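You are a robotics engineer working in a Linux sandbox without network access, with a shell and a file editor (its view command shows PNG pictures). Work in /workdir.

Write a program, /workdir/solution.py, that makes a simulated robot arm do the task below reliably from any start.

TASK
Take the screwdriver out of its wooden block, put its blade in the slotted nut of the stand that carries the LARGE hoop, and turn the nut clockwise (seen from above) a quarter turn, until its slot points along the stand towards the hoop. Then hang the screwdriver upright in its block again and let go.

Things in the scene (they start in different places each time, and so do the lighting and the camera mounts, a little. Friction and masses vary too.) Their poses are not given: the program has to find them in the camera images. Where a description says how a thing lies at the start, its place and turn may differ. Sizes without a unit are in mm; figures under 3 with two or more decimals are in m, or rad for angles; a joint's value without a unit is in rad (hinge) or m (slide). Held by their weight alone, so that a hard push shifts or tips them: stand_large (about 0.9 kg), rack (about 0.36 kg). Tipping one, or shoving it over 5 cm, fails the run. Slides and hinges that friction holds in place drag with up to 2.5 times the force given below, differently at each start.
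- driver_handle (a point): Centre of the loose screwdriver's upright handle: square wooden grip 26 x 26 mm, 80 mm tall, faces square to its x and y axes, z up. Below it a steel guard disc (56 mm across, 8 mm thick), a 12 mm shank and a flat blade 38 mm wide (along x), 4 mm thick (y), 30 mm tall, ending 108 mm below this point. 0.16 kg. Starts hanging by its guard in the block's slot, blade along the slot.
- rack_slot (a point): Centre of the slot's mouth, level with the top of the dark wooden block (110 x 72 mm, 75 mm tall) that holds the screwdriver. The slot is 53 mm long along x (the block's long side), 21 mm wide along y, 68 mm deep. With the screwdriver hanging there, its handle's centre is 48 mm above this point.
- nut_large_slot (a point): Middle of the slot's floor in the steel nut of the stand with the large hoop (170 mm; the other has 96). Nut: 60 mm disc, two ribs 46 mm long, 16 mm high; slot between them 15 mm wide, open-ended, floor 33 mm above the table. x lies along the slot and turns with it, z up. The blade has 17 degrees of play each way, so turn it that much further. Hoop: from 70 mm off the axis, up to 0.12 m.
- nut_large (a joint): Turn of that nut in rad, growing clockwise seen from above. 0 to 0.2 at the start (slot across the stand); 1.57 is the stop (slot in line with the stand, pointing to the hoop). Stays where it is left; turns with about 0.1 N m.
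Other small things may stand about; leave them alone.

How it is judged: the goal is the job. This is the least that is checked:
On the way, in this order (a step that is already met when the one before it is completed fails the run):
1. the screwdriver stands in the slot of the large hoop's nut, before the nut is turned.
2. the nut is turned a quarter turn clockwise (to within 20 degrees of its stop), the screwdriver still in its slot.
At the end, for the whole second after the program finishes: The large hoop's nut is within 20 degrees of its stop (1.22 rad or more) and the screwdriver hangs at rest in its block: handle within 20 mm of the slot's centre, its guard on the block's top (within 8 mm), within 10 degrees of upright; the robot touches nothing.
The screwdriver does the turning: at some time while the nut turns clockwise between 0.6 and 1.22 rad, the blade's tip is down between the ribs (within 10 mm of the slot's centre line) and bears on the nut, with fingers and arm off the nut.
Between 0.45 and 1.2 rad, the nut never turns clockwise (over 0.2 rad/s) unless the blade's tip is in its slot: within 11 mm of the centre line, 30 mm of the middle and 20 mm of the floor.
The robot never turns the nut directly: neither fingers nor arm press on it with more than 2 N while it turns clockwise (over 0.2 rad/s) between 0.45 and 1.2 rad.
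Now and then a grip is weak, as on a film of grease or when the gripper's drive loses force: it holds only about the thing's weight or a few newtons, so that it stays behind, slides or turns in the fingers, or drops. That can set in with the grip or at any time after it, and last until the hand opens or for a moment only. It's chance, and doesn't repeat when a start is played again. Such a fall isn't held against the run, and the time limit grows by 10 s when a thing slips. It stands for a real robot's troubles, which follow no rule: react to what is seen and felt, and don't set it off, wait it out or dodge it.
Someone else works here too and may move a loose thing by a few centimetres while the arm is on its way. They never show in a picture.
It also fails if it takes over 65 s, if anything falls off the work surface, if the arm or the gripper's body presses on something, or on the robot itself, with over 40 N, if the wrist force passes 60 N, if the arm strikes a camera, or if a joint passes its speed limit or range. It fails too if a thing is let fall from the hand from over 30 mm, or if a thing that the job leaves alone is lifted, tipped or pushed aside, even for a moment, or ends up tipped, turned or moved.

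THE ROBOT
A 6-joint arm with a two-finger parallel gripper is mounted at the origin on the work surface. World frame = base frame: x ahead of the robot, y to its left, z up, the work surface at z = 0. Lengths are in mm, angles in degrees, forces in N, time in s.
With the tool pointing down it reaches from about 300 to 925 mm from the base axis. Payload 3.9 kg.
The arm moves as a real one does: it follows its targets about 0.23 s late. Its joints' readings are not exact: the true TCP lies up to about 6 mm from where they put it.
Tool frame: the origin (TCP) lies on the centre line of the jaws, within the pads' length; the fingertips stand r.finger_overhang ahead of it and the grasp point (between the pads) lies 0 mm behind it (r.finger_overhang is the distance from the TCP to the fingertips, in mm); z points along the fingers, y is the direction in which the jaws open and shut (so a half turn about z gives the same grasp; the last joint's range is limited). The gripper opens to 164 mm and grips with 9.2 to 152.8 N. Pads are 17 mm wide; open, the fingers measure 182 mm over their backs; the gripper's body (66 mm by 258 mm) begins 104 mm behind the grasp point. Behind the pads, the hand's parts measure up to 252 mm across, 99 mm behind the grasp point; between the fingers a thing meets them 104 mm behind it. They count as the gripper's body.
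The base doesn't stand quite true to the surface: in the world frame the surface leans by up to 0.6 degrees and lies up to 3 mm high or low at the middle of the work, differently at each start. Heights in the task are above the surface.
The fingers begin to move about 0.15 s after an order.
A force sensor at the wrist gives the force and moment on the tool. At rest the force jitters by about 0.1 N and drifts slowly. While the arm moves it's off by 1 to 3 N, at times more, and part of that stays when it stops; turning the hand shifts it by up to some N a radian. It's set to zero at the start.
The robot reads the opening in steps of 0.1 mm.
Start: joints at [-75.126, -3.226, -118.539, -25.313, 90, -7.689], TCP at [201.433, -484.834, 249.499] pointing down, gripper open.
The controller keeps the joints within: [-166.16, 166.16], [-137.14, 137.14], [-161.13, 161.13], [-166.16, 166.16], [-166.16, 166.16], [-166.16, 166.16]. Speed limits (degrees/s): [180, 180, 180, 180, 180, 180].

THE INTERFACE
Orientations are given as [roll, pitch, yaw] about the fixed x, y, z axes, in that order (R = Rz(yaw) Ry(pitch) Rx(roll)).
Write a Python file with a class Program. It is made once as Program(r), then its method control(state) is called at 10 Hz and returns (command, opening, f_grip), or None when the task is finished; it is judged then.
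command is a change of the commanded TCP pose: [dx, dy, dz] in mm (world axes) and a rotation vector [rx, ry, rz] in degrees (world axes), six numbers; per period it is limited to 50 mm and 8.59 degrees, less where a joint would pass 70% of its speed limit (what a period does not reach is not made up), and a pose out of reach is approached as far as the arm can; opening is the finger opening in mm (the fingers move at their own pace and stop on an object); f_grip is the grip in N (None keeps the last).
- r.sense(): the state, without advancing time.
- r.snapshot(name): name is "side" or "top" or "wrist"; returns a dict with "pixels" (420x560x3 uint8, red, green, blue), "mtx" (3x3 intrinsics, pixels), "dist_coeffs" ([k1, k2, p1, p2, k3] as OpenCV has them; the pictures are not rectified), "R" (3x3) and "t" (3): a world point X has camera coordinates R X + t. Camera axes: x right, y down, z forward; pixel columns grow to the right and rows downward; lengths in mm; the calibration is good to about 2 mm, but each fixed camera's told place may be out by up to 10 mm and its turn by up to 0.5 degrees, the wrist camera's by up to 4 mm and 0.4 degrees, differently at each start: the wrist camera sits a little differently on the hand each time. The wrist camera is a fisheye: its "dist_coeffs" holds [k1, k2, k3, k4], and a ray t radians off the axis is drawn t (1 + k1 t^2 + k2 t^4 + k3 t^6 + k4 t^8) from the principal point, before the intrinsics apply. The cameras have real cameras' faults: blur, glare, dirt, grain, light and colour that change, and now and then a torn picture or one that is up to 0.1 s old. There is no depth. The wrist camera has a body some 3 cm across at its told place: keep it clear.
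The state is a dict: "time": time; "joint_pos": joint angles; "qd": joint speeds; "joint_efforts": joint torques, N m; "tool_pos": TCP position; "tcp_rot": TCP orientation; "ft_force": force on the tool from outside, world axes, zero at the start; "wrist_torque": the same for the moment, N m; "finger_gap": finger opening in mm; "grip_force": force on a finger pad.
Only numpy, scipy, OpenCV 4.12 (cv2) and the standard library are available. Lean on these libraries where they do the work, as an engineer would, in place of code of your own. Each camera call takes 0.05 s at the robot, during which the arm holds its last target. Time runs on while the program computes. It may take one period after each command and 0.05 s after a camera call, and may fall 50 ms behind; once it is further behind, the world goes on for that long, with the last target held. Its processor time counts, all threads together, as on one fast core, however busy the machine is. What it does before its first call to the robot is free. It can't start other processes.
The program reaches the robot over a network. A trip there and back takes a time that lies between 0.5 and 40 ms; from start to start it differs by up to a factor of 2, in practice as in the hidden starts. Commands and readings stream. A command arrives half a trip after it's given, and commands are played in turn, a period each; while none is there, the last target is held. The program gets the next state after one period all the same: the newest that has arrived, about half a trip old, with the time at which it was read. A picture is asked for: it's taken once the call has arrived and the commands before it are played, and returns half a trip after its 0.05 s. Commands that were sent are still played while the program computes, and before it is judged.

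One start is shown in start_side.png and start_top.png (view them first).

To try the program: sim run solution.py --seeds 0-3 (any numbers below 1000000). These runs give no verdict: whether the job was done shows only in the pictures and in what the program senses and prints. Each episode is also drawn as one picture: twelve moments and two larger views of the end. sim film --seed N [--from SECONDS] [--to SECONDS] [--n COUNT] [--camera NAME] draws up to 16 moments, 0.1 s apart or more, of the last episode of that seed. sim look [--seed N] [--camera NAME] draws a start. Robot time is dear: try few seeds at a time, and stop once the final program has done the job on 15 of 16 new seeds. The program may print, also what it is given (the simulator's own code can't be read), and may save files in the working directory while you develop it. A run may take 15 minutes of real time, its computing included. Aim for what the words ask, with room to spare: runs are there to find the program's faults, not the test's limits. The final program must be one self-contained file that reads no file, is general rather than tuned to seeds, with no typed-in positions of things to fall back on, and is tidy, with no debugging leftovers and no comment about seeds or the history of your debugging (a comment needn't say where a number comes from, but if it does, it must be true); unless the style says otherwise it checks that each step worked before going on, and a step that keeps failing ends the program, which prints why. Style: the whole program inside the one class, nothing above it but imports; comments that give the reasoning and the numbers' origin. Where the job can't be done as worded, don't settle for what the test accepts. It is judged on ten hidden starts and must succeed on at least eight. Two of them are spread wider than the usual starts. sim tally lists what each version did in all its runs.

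View /workdir/start_side.png

View /workdir/start_top.png

```bash
cd /workdir; ls -la; sim --help; sim run --help; sim look --help; sim film --help; nproc; python3 -V
```

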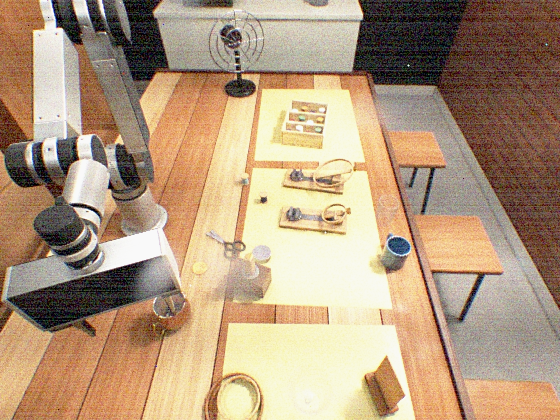

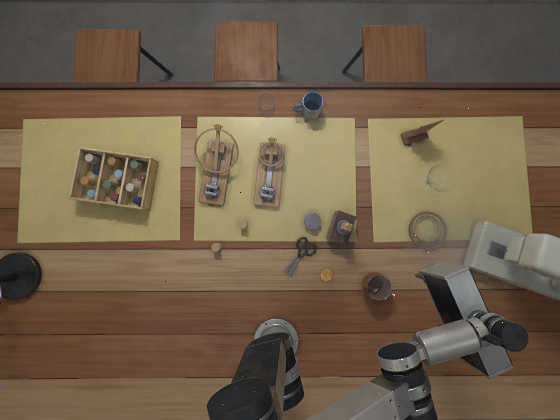

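```text
total 836
drwxr-xr-x  3 agent agent   4096 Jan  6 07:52 .
drwxr-xr-x 23 root  root    4096 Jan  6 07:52 ..
drwxr-xr-x  2 agent agent   4096 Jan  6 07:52 pics
-rw-r--r--  1 agent agent 525464 Jan  1  1970 start_side.png
-rw-r--r--  1 agent agent 314106 Jan  1  1970 start_top.png
usage: sim [-h] {run,look,film,tally} ...

positional arguments:
  {run,look,film,tally}

options:
  -h, --help            show this help message and exit
usage: sim run [-h] [--seeds SEEDS] [--film] program

positional arguments:
  program

options:
  -h, --help     show this help message and exit
  --seeds SEEDS
  --film
usage: sim look [-h] [--seed SEED] [--camera CAMERA]

options:
  -h, --help       show this help message and exit
  --seed SEED
  --camera CAMERA
usage: sim film [-h] [--seed SEED] [--from START] [--to STOP] [--n N]
                [--camera CAMERA]

options:
  -h, --help       show this help message and exit
  --seed SEED
  --from START
  --to STOP
  --n N
  --camera CAMERA
4
Python 3.13.15
```

```bash
cd /workdir; for s in 0 1 2 3 4 5; do sim look --seed $s --camera top; done; sim look --seed 0 --camera wrist; sim look --seed 0; ls pics; sim tally; python3 -c "import cv2,scipy,numpy;print(cv2.__version__,scipy.__version__,numpy.__version__)"; pip list 2>/dev/null
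```

```text
picture: /workdir/pics/look_1.png
picture: /workdir/pics/look_2.png
picture: /workdir/pics/look_3.png
picture: /workdir/pics/look_4.png
picture: /workdir/pics/look_5.png
picture: /workdir/pics/look_6.png
picture: /workdir/pics/look_7.png
picture: /workdir/pics/look_8.png
look_1.png
look_2.png
look_3.png
look_4.png
look_5.png
look_6.png
look_7.png
look_8.png
no runs yet
4.12.0 1.16.1 2.3.5
```

```bash
cd /workdir; python3 -c "
import cv2,numpy as np
im=[cv2.imread(f'pics/look_{i}.png') for i in range(1,9)]
print([i.shape for i in im])
cv2.imwrite('m.png',np.vstack([np.hstack(im[0:3]),np.hstack(im[3:6])]))
"
```

View /workdir/m.png

View /workdir/pics/look_7.png

View /workdir/pics/look_8.png

```text
[(420, 560, 3), (420, 560, 3), (420, 560, 3), (420, 560, 3), (420, 560, 3), (420, 560, 3), (420, 560, 3), (420, 560, 3)]
```

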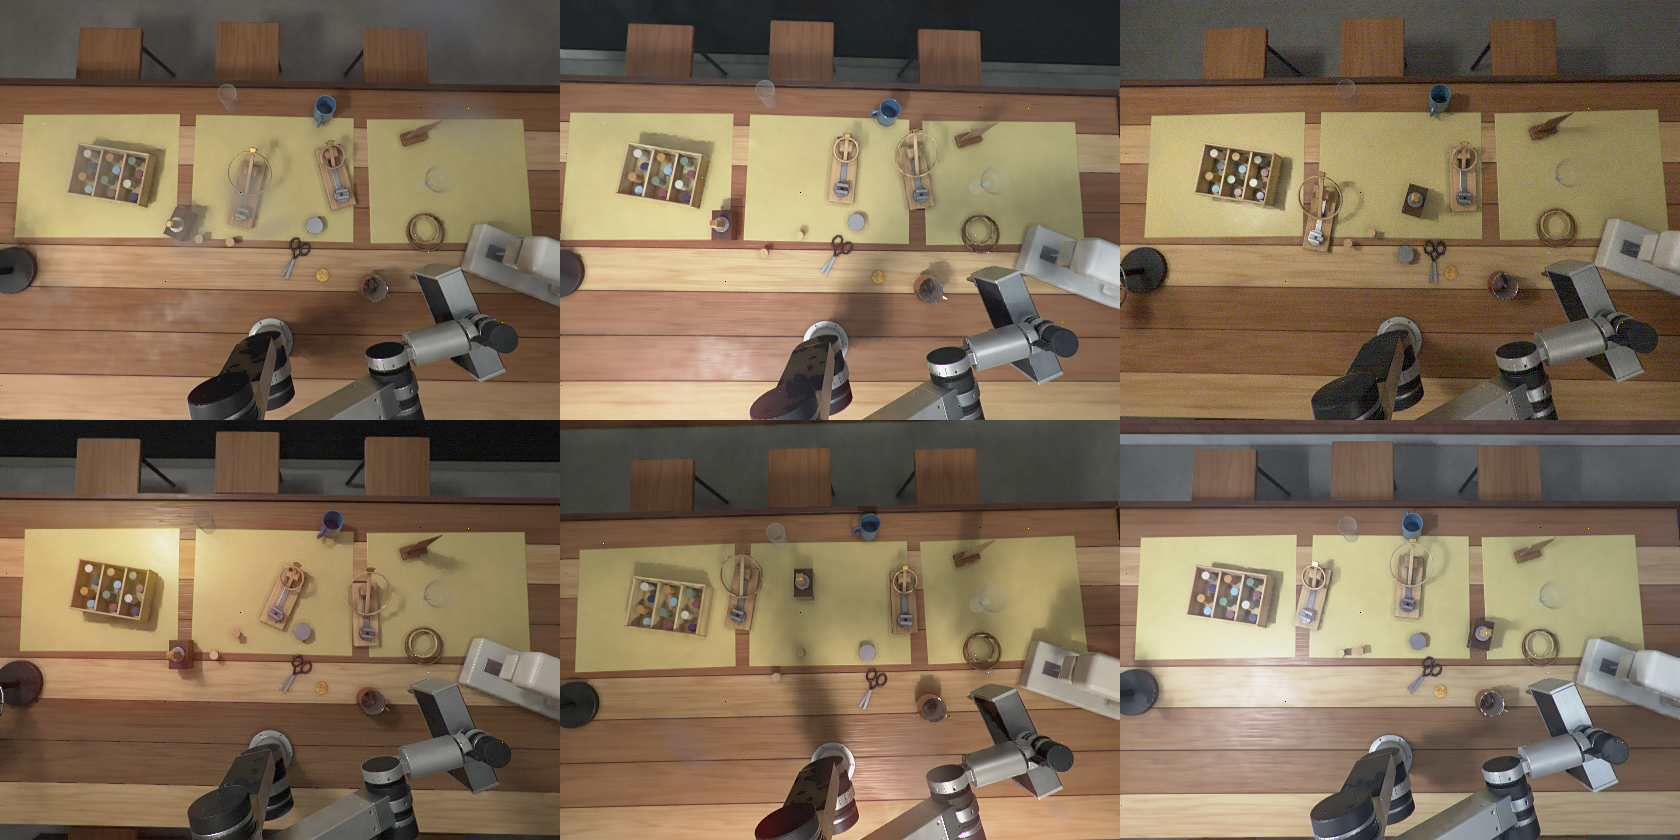

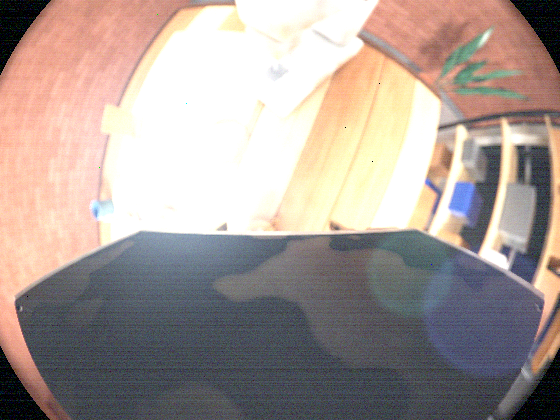

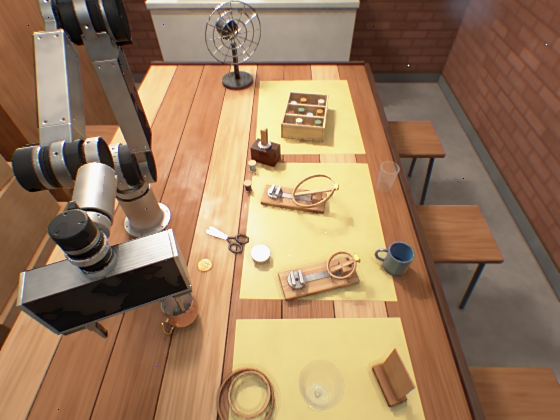

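```bash
cd /workdir; mkdir -p dev data; cat > dev/probe.py <<'E'
import numpy as np, pickle, time
class Program:
    def __init__(s,r):
        s.r=r; s.n=0
        print([a for a in dir(r) if not a.startswith('_')], r.finger_overhang)
    def control(s,st):
        np.set_printoptions(precision=4,suppress=True)
        print(st)
        d={n:s.r.snapshot(n) for n in ('top','side','wrist')}
        for n in d: print(n,{k:v for k,v in d[n].items() if k!='pixels'}, -np.array(d[n]['R']).T@np.array(d[n]['t']))
        pickle.dump((st,d),open('data/probe.pkl','wb'))
        return None
E
sim run dev/probe.py --seeds 0; ls data
```

```text
seed 0: ran (1.47 s)
  peaks (forces smoothed over 0.04 s; joint_speed as a share of its limit): {'wrist_N': 0.04, 'joint_speed': 0.0}
  printed:
    ['PlanningError', 'finger_overhang', 'sense', 'snapshot'] 11.0
    {'time': 0.0, 'joint_pos': array([ -75.1276,   -3.2226, -118.5734,  -25.2885,   90.0004,   -7.6928]), 'qd': array([ 0.034 , -0.0538, -0.0997, -0.0361, -0.0539, -0.0013]), 'joint_efforts': array([ -0.0703, -31.2084,  29.553 ,  -7.8052,  -0.0212,   0.003 ]), 'tool_pos': array([ 201.3204, -484.4573,  249.0506]), 'tcp_rot': array([-179.9913,    0.0616,  -67.4348]), 'ft_force': array([0., 0., 0.]), 'wrist_torque': array([-0.0001, -0.0008,  0.0005]), 'grip_force': 0.0, 'finger_gap': 164.04}
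    top {'mtx': array([[320.4075,   0.    , 281.2413],
           [  0.    , 320.4513, 205.6675],
           [  0.    ,   0.    ,   1.    ]]), 'dist_coeffs': array([-0.033 ,  0.0374,  0.0003, -0.0001, -0.013 ]), 'R': array([[ 0.0082, -0.9999, -0.0065],
           [-0.996 , -0.0076, -0.0894],
           [ 0.0894,  0.0072, -0.996 ]]), 't': array([ -39.3288,  514.6195, 1222.6336])} [ 403.6062  -44.2245 1263.4711]
    side {'mtx': array([[334.5125,   0.    , 280.725 ],
           [  0.    , 334.5125, 208.45  ],
           [  0.    ,   0.    ,   1.    ]]), 'dist_coeffs': array([0., 0., 0., 0., 0.]), 'R': array([[ 0.9998,  0.0116, -0.0134],
           [ 0.0001, -0.7591, -0.6509],
           [-0.0177,  0.6508, -0.759 ]]), 't': array([-501.0633,   42.607 , 1273.0321])} [ 523.5103 -790.4014  987.2655]
    wrist {'mtx': array([[151.3458,   0.    , 279.5   ],
           [  0.    , 151.3458, 209.5   ],
           [  0.    ,   0.    ,   1.    ]]), 'dist_coeffs': array([ 0.1158, -0.0274,  0.    ,  0.    ]), 'R': array([[-0.9235, -0.3835, -0.0003],
           [-0.376 ,  0.9053,  0.1975],
           [-0.0755,  0.1825, -0.9803]]), 't': array([ -3.5639, 488.2388, 579.2848])} [ 224.0048 -549.1124  471.4425]
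1 run
probe.pkl
```

```bash
cd /workdir; cat > dev/gather.py <<'E'
import numpy as np, pickle, time, cv2
from scipy.spatial.transform import Rotation as Rot
class Program:
    def __init__(s,r):
        s.r=r; s.g=None; s.log=[]
    def control(s,st):
        s.st=st
        if s.g is None:
            s.p=np.array(st['tool_pos']); s.R=Rot.from_euler('xyz',st['tcp_rot'],degrees=True); s.g=s.run()
        return next(s.g,None)
    def go(s,p,yaw,op=70):
        R=Rot.from_euler('xyz',[180,0,yaw],degrees=True); d=np.array(p)-s.p; w=(R*s.R.inv()).as_rotvec(degrees=True)
        n=int(max(np.linalg.norm(d)/25,np.linalg.norm(w)/5,4))+1
        u=np.linspace(0,1,n+1); u=u*u*(3-2*u)
        for k in np.diff(u): yield np.r_[d*k,w*k],op,40
        s.p=np.array(p,float); s.R=R
        for k in range(6): yield np.zeros(6),op,40
    def snap(s,*names):
        for n in names: s.log.append((n,s.r.sense(),s.r.snapshot(n)))
    def run(s):
        s.snap('top','top','side','side')
        def px(u,v,z):
            c=s.log[0][2]; x=cv2.undistortPoints(np.array([[[u,v]]],float),c['mtx'],c['dist_coeffs'])[0,0]
            d=c['R'].T@np.r_[x,1]; o=-c['R'].T@c['t']; return o+d*(z-o[2])/d[2]
        rack=px(181,222,80); nut=px(244,209,45); print(rack,nut)
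        yield from s.go([450,0,300],0); s.snap('wrist','wrist')
        yield from s.go([rack[0]-30,rack[1],210],0); s.snap('wrist','wrist')
        yield from s.go([rack[0],rack[1]-30,200],90); s.snap('wrist')
        yield from s.go([nut[0]-50,nut[1],230],0); s.snap('wrist')
        yield from s.go([nut[0],nut[1]-50,230],90); s.snap('wrist')
        yield from s.go([nut[0]-30,nut[1],140],0); s.snap('wrist')
        yield from s.go([nut[0]-30,nut[1],80],0); s.snap('wrist','top','side')
        pickle.dump(s.log,open('data/g0.pkl','wb'))
E
sim run dev/gather.py --seeds 0
python3 -c "
import cv2,numpy as np,pickle
L=pickle.load(open('data/g0.pkl','rb'))
w=[c['pixels'][:260,:,::-1] for n,s,c in L if n=='wrist']
cv2.imwrite('m.png',np.vstack([np.hstack(w[i:i+3]) for i in (0,3,6)]))
"
```

View /workdir/m.png

```text
seed 0: ran (17.72 s)
  peaks (forces smoothed over 0.04 s; joint_speed as a share of its limit): {'wrist_N': 1.68, 'joint_speed': 0.43}
  printed:
    [446.16676156 335.69691217  80.        ] [499.07593744 106.72270957  45.        ]
seed 0 drawn, picture: /workdir/pics/film_2_0.png
1 run
```

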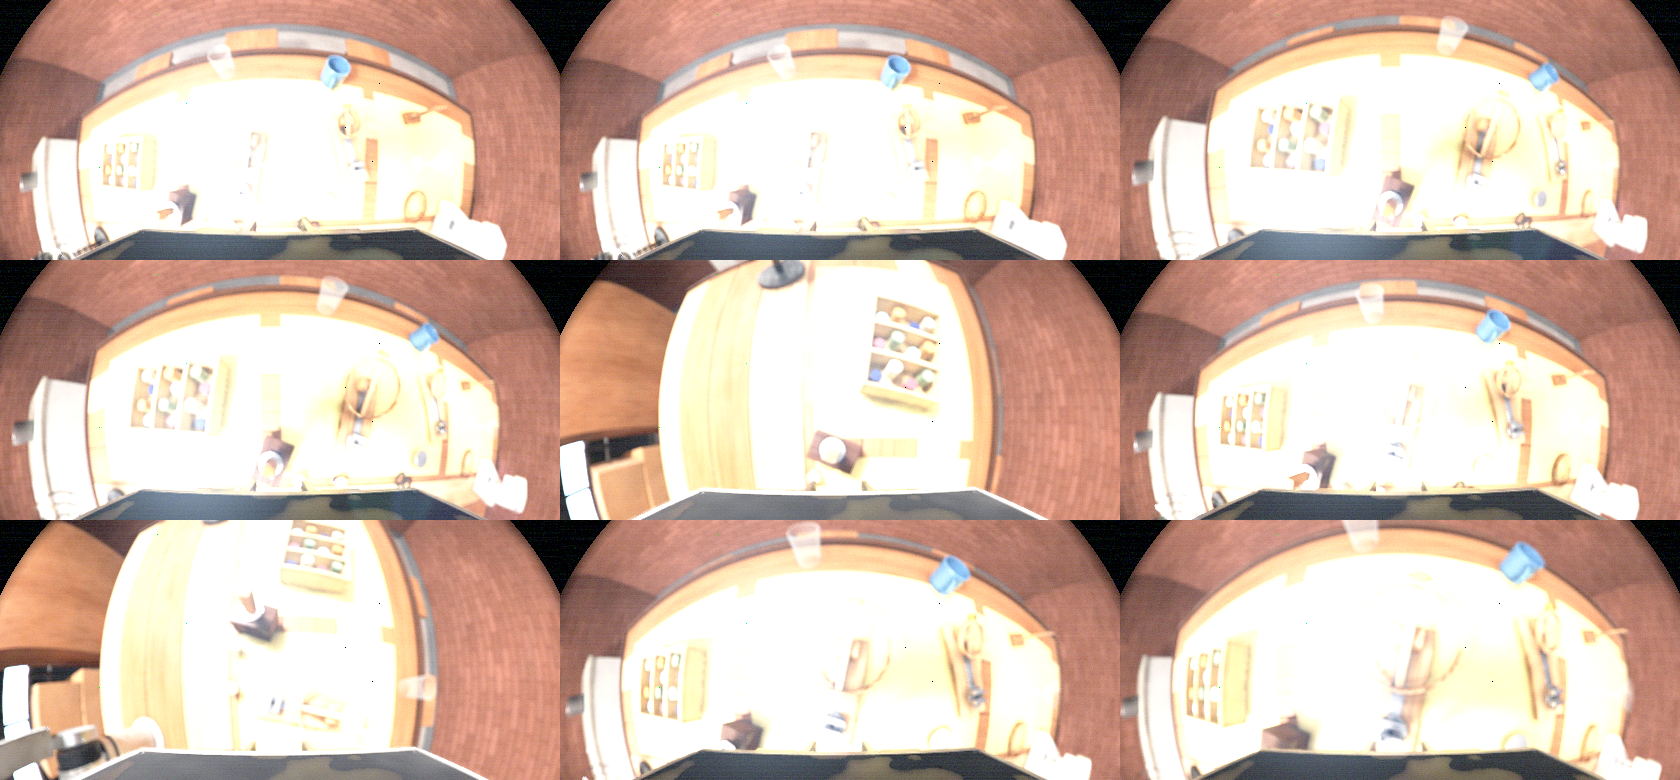

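```bash
cd /workdir; rm pics/look*; for s in 1 2 3 4 5 6 7 8 9 10 11 12; do sim look --seed $s --camera wrist; done >l.txt; python3 -c "
import cv2,numpy as np,pickle
fs=[l.split()[1] for l in open('l.txt')]
w=[cv2.imread(f)[:260] for f in fs]
cv2.imwrite('m.png',np.vstack([np.hstack(w[i:i+3]) for i in (0,3,6,9)]))
L=pickle.load(open('data/g0.pkl','rb'))
a=cv2.resize(L[0][2]['pixels'][120:260,150:370,::-1],None,fx=6,fy=6,interpolation=cv2.INTER_CUBIC)
b=cv2.resize(L[2][2]['pixels'][120:310,200:420,::-1],None,fx=6,fy=6,interpolation=cv2.INTER_CUBIC)
cv2.imwrite('m2.png',np.vstack([a,b]))
"
```

View /workdir/m.png

View /workdir/m2.png

View /workdir/pics/film_2_0.png

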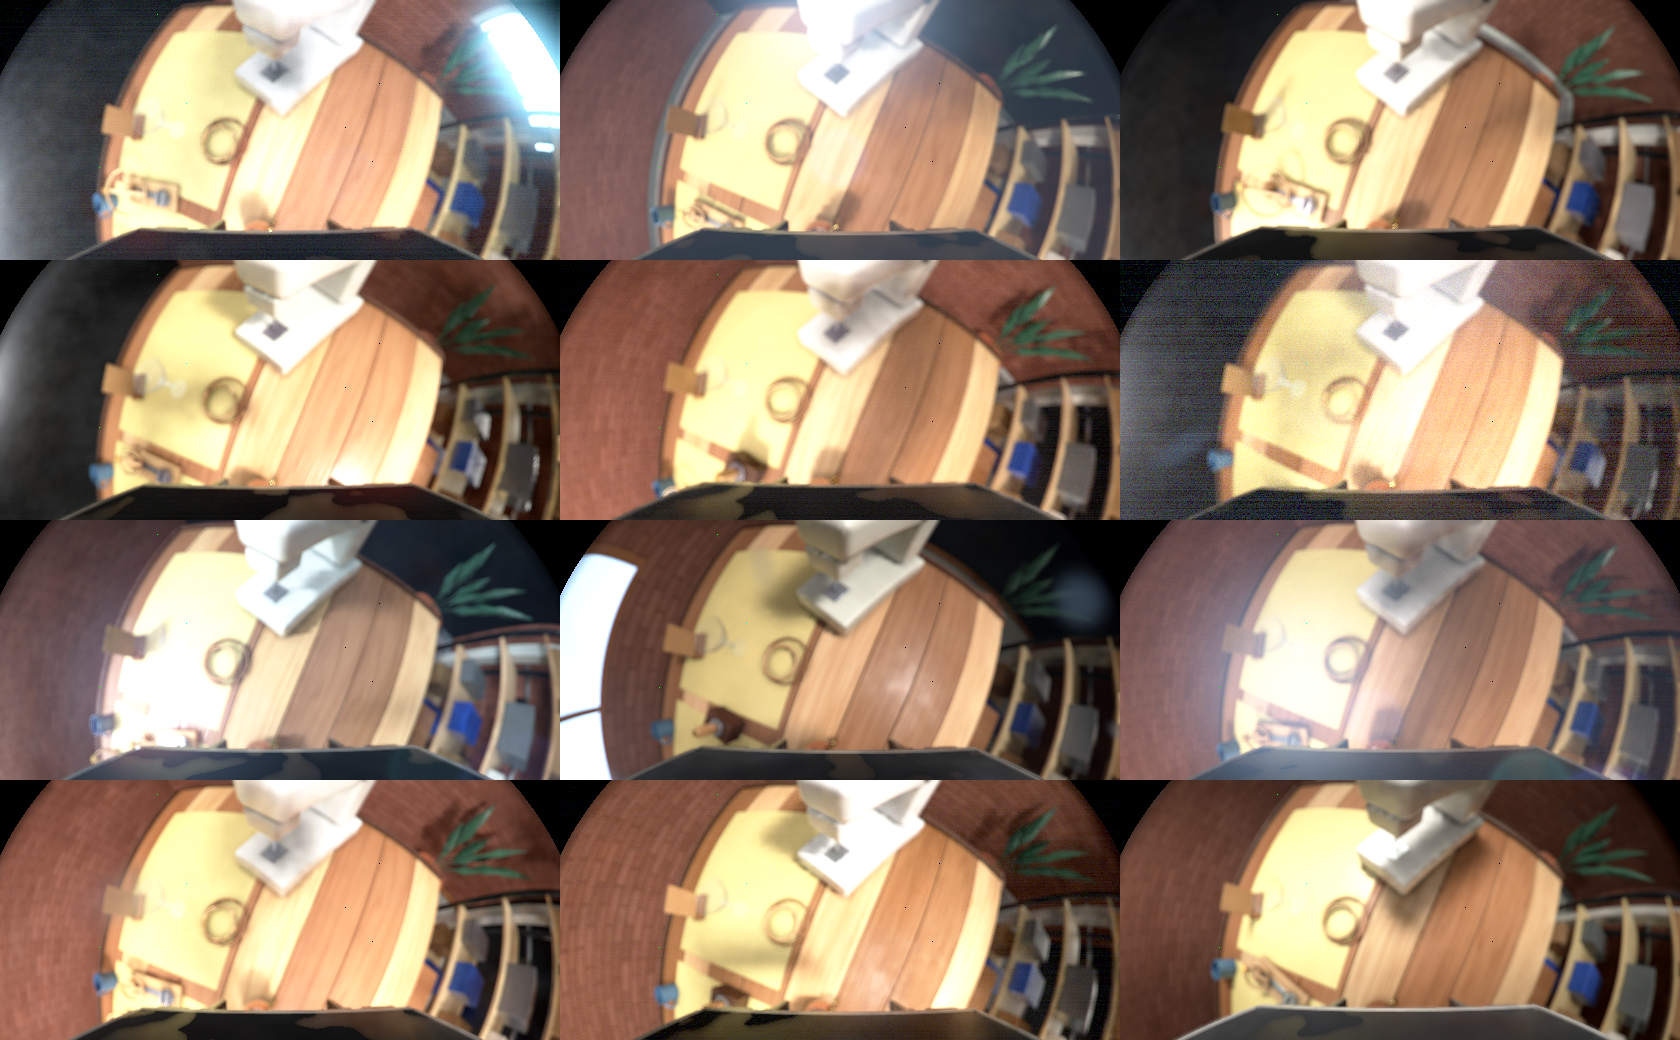

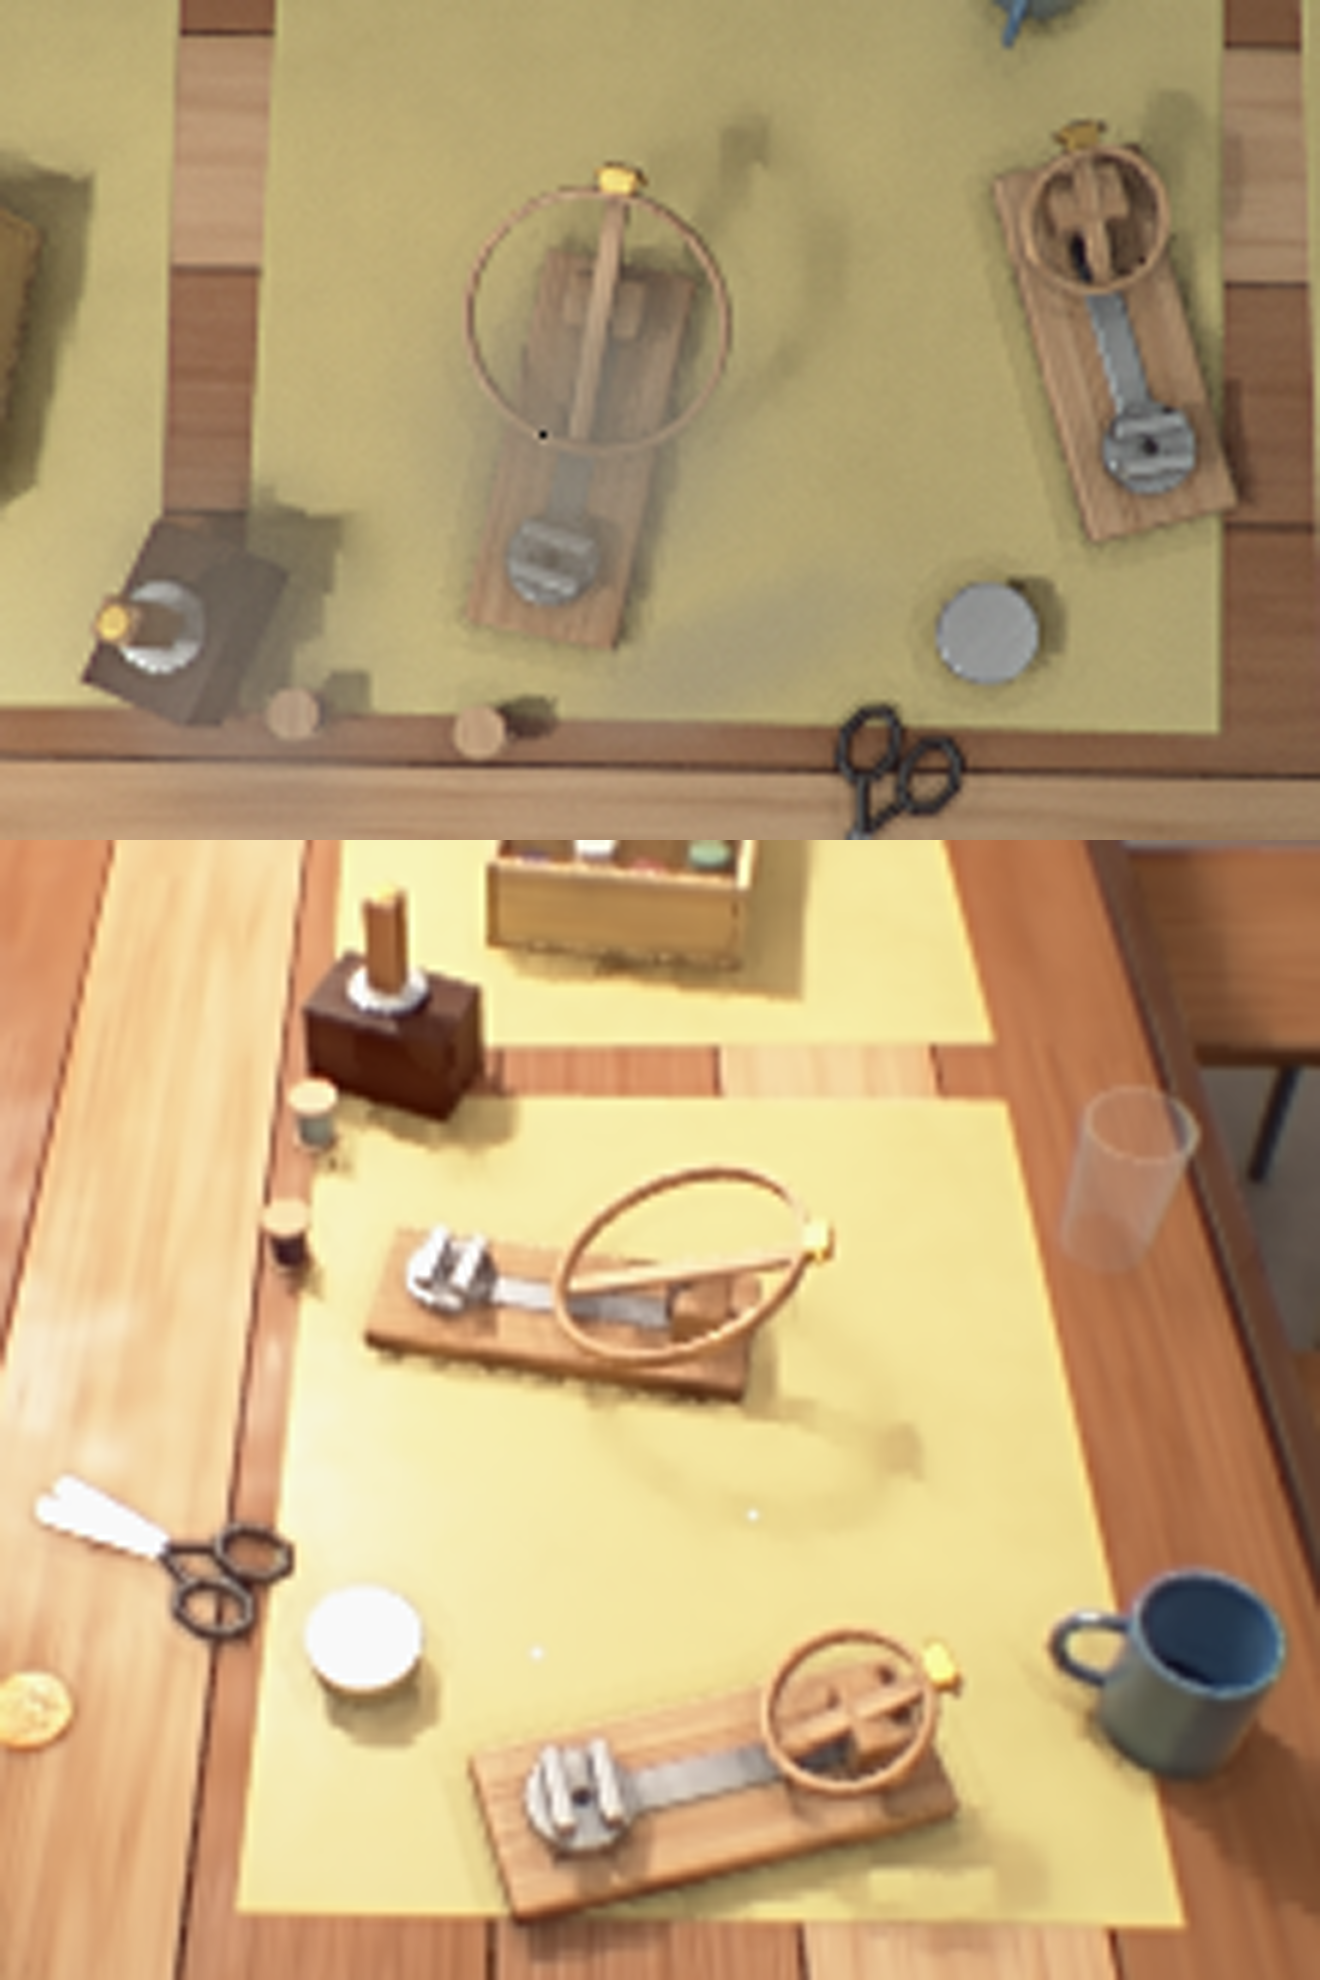

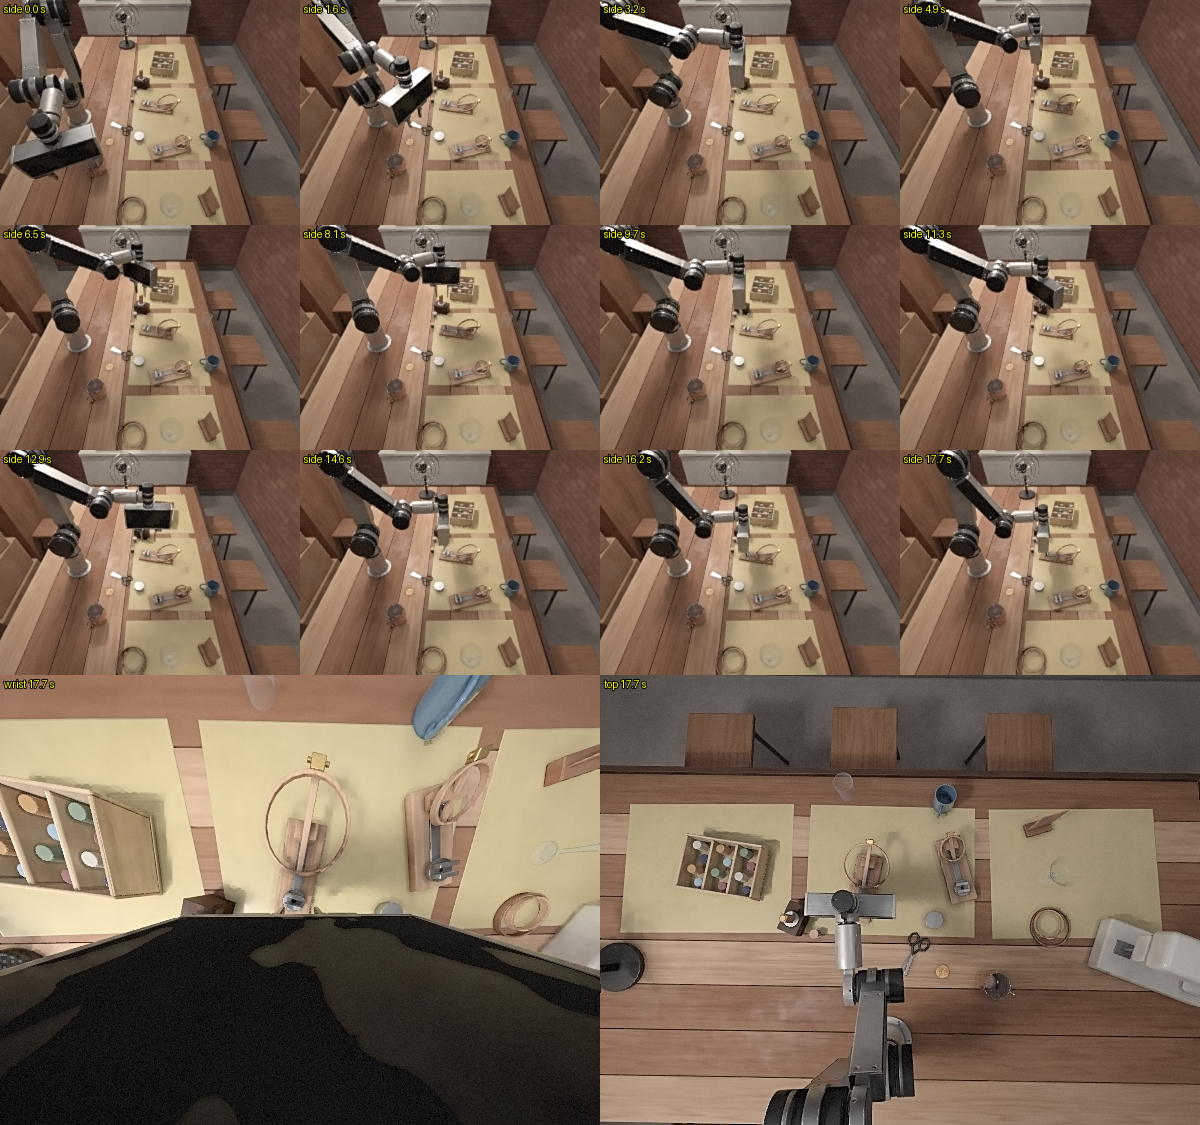

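```bash
cd /workdir; cat > dev/probe.py <<'E'
import pickle
class Program:
    def __init__(s,r): s.r=r
    def control(s,st):
        d={n:[s.r.snapshot(n) for k in range(3)] for n in ('top','side')}
        pickle.dump(d,open('data/still.pkl','wb'))
        return None
E
time (for s in 0 1 2 3 4 5 6 7 8 9 10 11; do sim run dev/probe.py --seeds $s | head -1; mv data/still.pkl data/still_$s.pkl; done)
cat > dev/u.py <<'E'
import numpy as np, cv2, pickle
def proj(c,X):
    X=np.asarray(X,float); sh=X.shape[:-1]; P=X.reshape(-1,3)@c['R'].T+c['t']; k=c['dist_coeffs']
    r=np.hypot(P[:,0],P[:,1])+1e-9
    if len(k)==4:
        t=np.arctan2(r,P[:,2]); xy=P[:,:2]*(t*(1+k[0]*t**2+k[1]*t**4+k[2]*t**6+k[3]*t**8)/r)[:,None]
    else:
        x,y=P[:,0]/P[:,2],P[:,1]/P[:,2]; q=x*x+y*y; f=1+k[0]*q+k[1]*q*q+k[4]*q**3
        xy=np.c_[x*f+2*k[2]*x*y+k[3]*(q+2*x*x),y*f+k[2]*(q+2*y*y)+2*k[3]*x*y]
    return (xy@c['mtx'][:2,:2].T+c['mtx'][:2,2]).reshape(*sh,2)
def ortho(c,o,yaw,xs,ys,z):
    a=np.radians(yaw); U,V=np.meshgrid(xs,ys)
    X=np.stack([o[0]+U*np.cos(a)-V*np.sin(a),o[1]+U*np.sin(a)+V*np.cos(a),0*U+z],-1)
    return cv2.remap(c['pixels'],proj(c,X).astype('f4'),None,cv2.INTER_CUBIC)
E
python3 -c "
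import sys; sys.path.insert(0,'dev')
from u import *
for n in ('top','side'):
  w=[ortho(pickle.load(open(f'data/still_{s}.pkl','rb'))[n][0],(0,0),-90,np.arange(-500,500,1.8),np.arange(900,300,-1.8),20)[...,::-1] for s in range(12)]
  cv2.imwrite(n+'.png',np.vstack([np.hstack(w[i:i+3]) for i in (0,3,6,9)]))
"
```

View /workdir/top.png

View /workdir/side.png

```text
seed 0: ran (1.66 s)
seed 1: ran (1.65 s)
seed 2: ran (1.67 s)
seed 3: ran (1.66 s)
seed 4: ran (1.65 s)
seed 5: ran (1.67 s)
seed 6: ran (1.83 s, 0.18 s of it while the program computed)
seed 7: ran (1.77 s, 0.12 s of it while the program computed)
seed 8: ran (1.67 s)
seed 9: ran (1.67 s)
seed 10: ran (1.73 s, 0.07 s of it while the program computed)
seed 11: ran (1.71 s, 0.05 s of it while the program computed)

real	1m55.357s
user	0m0.516s
sys	0m0.569s
```

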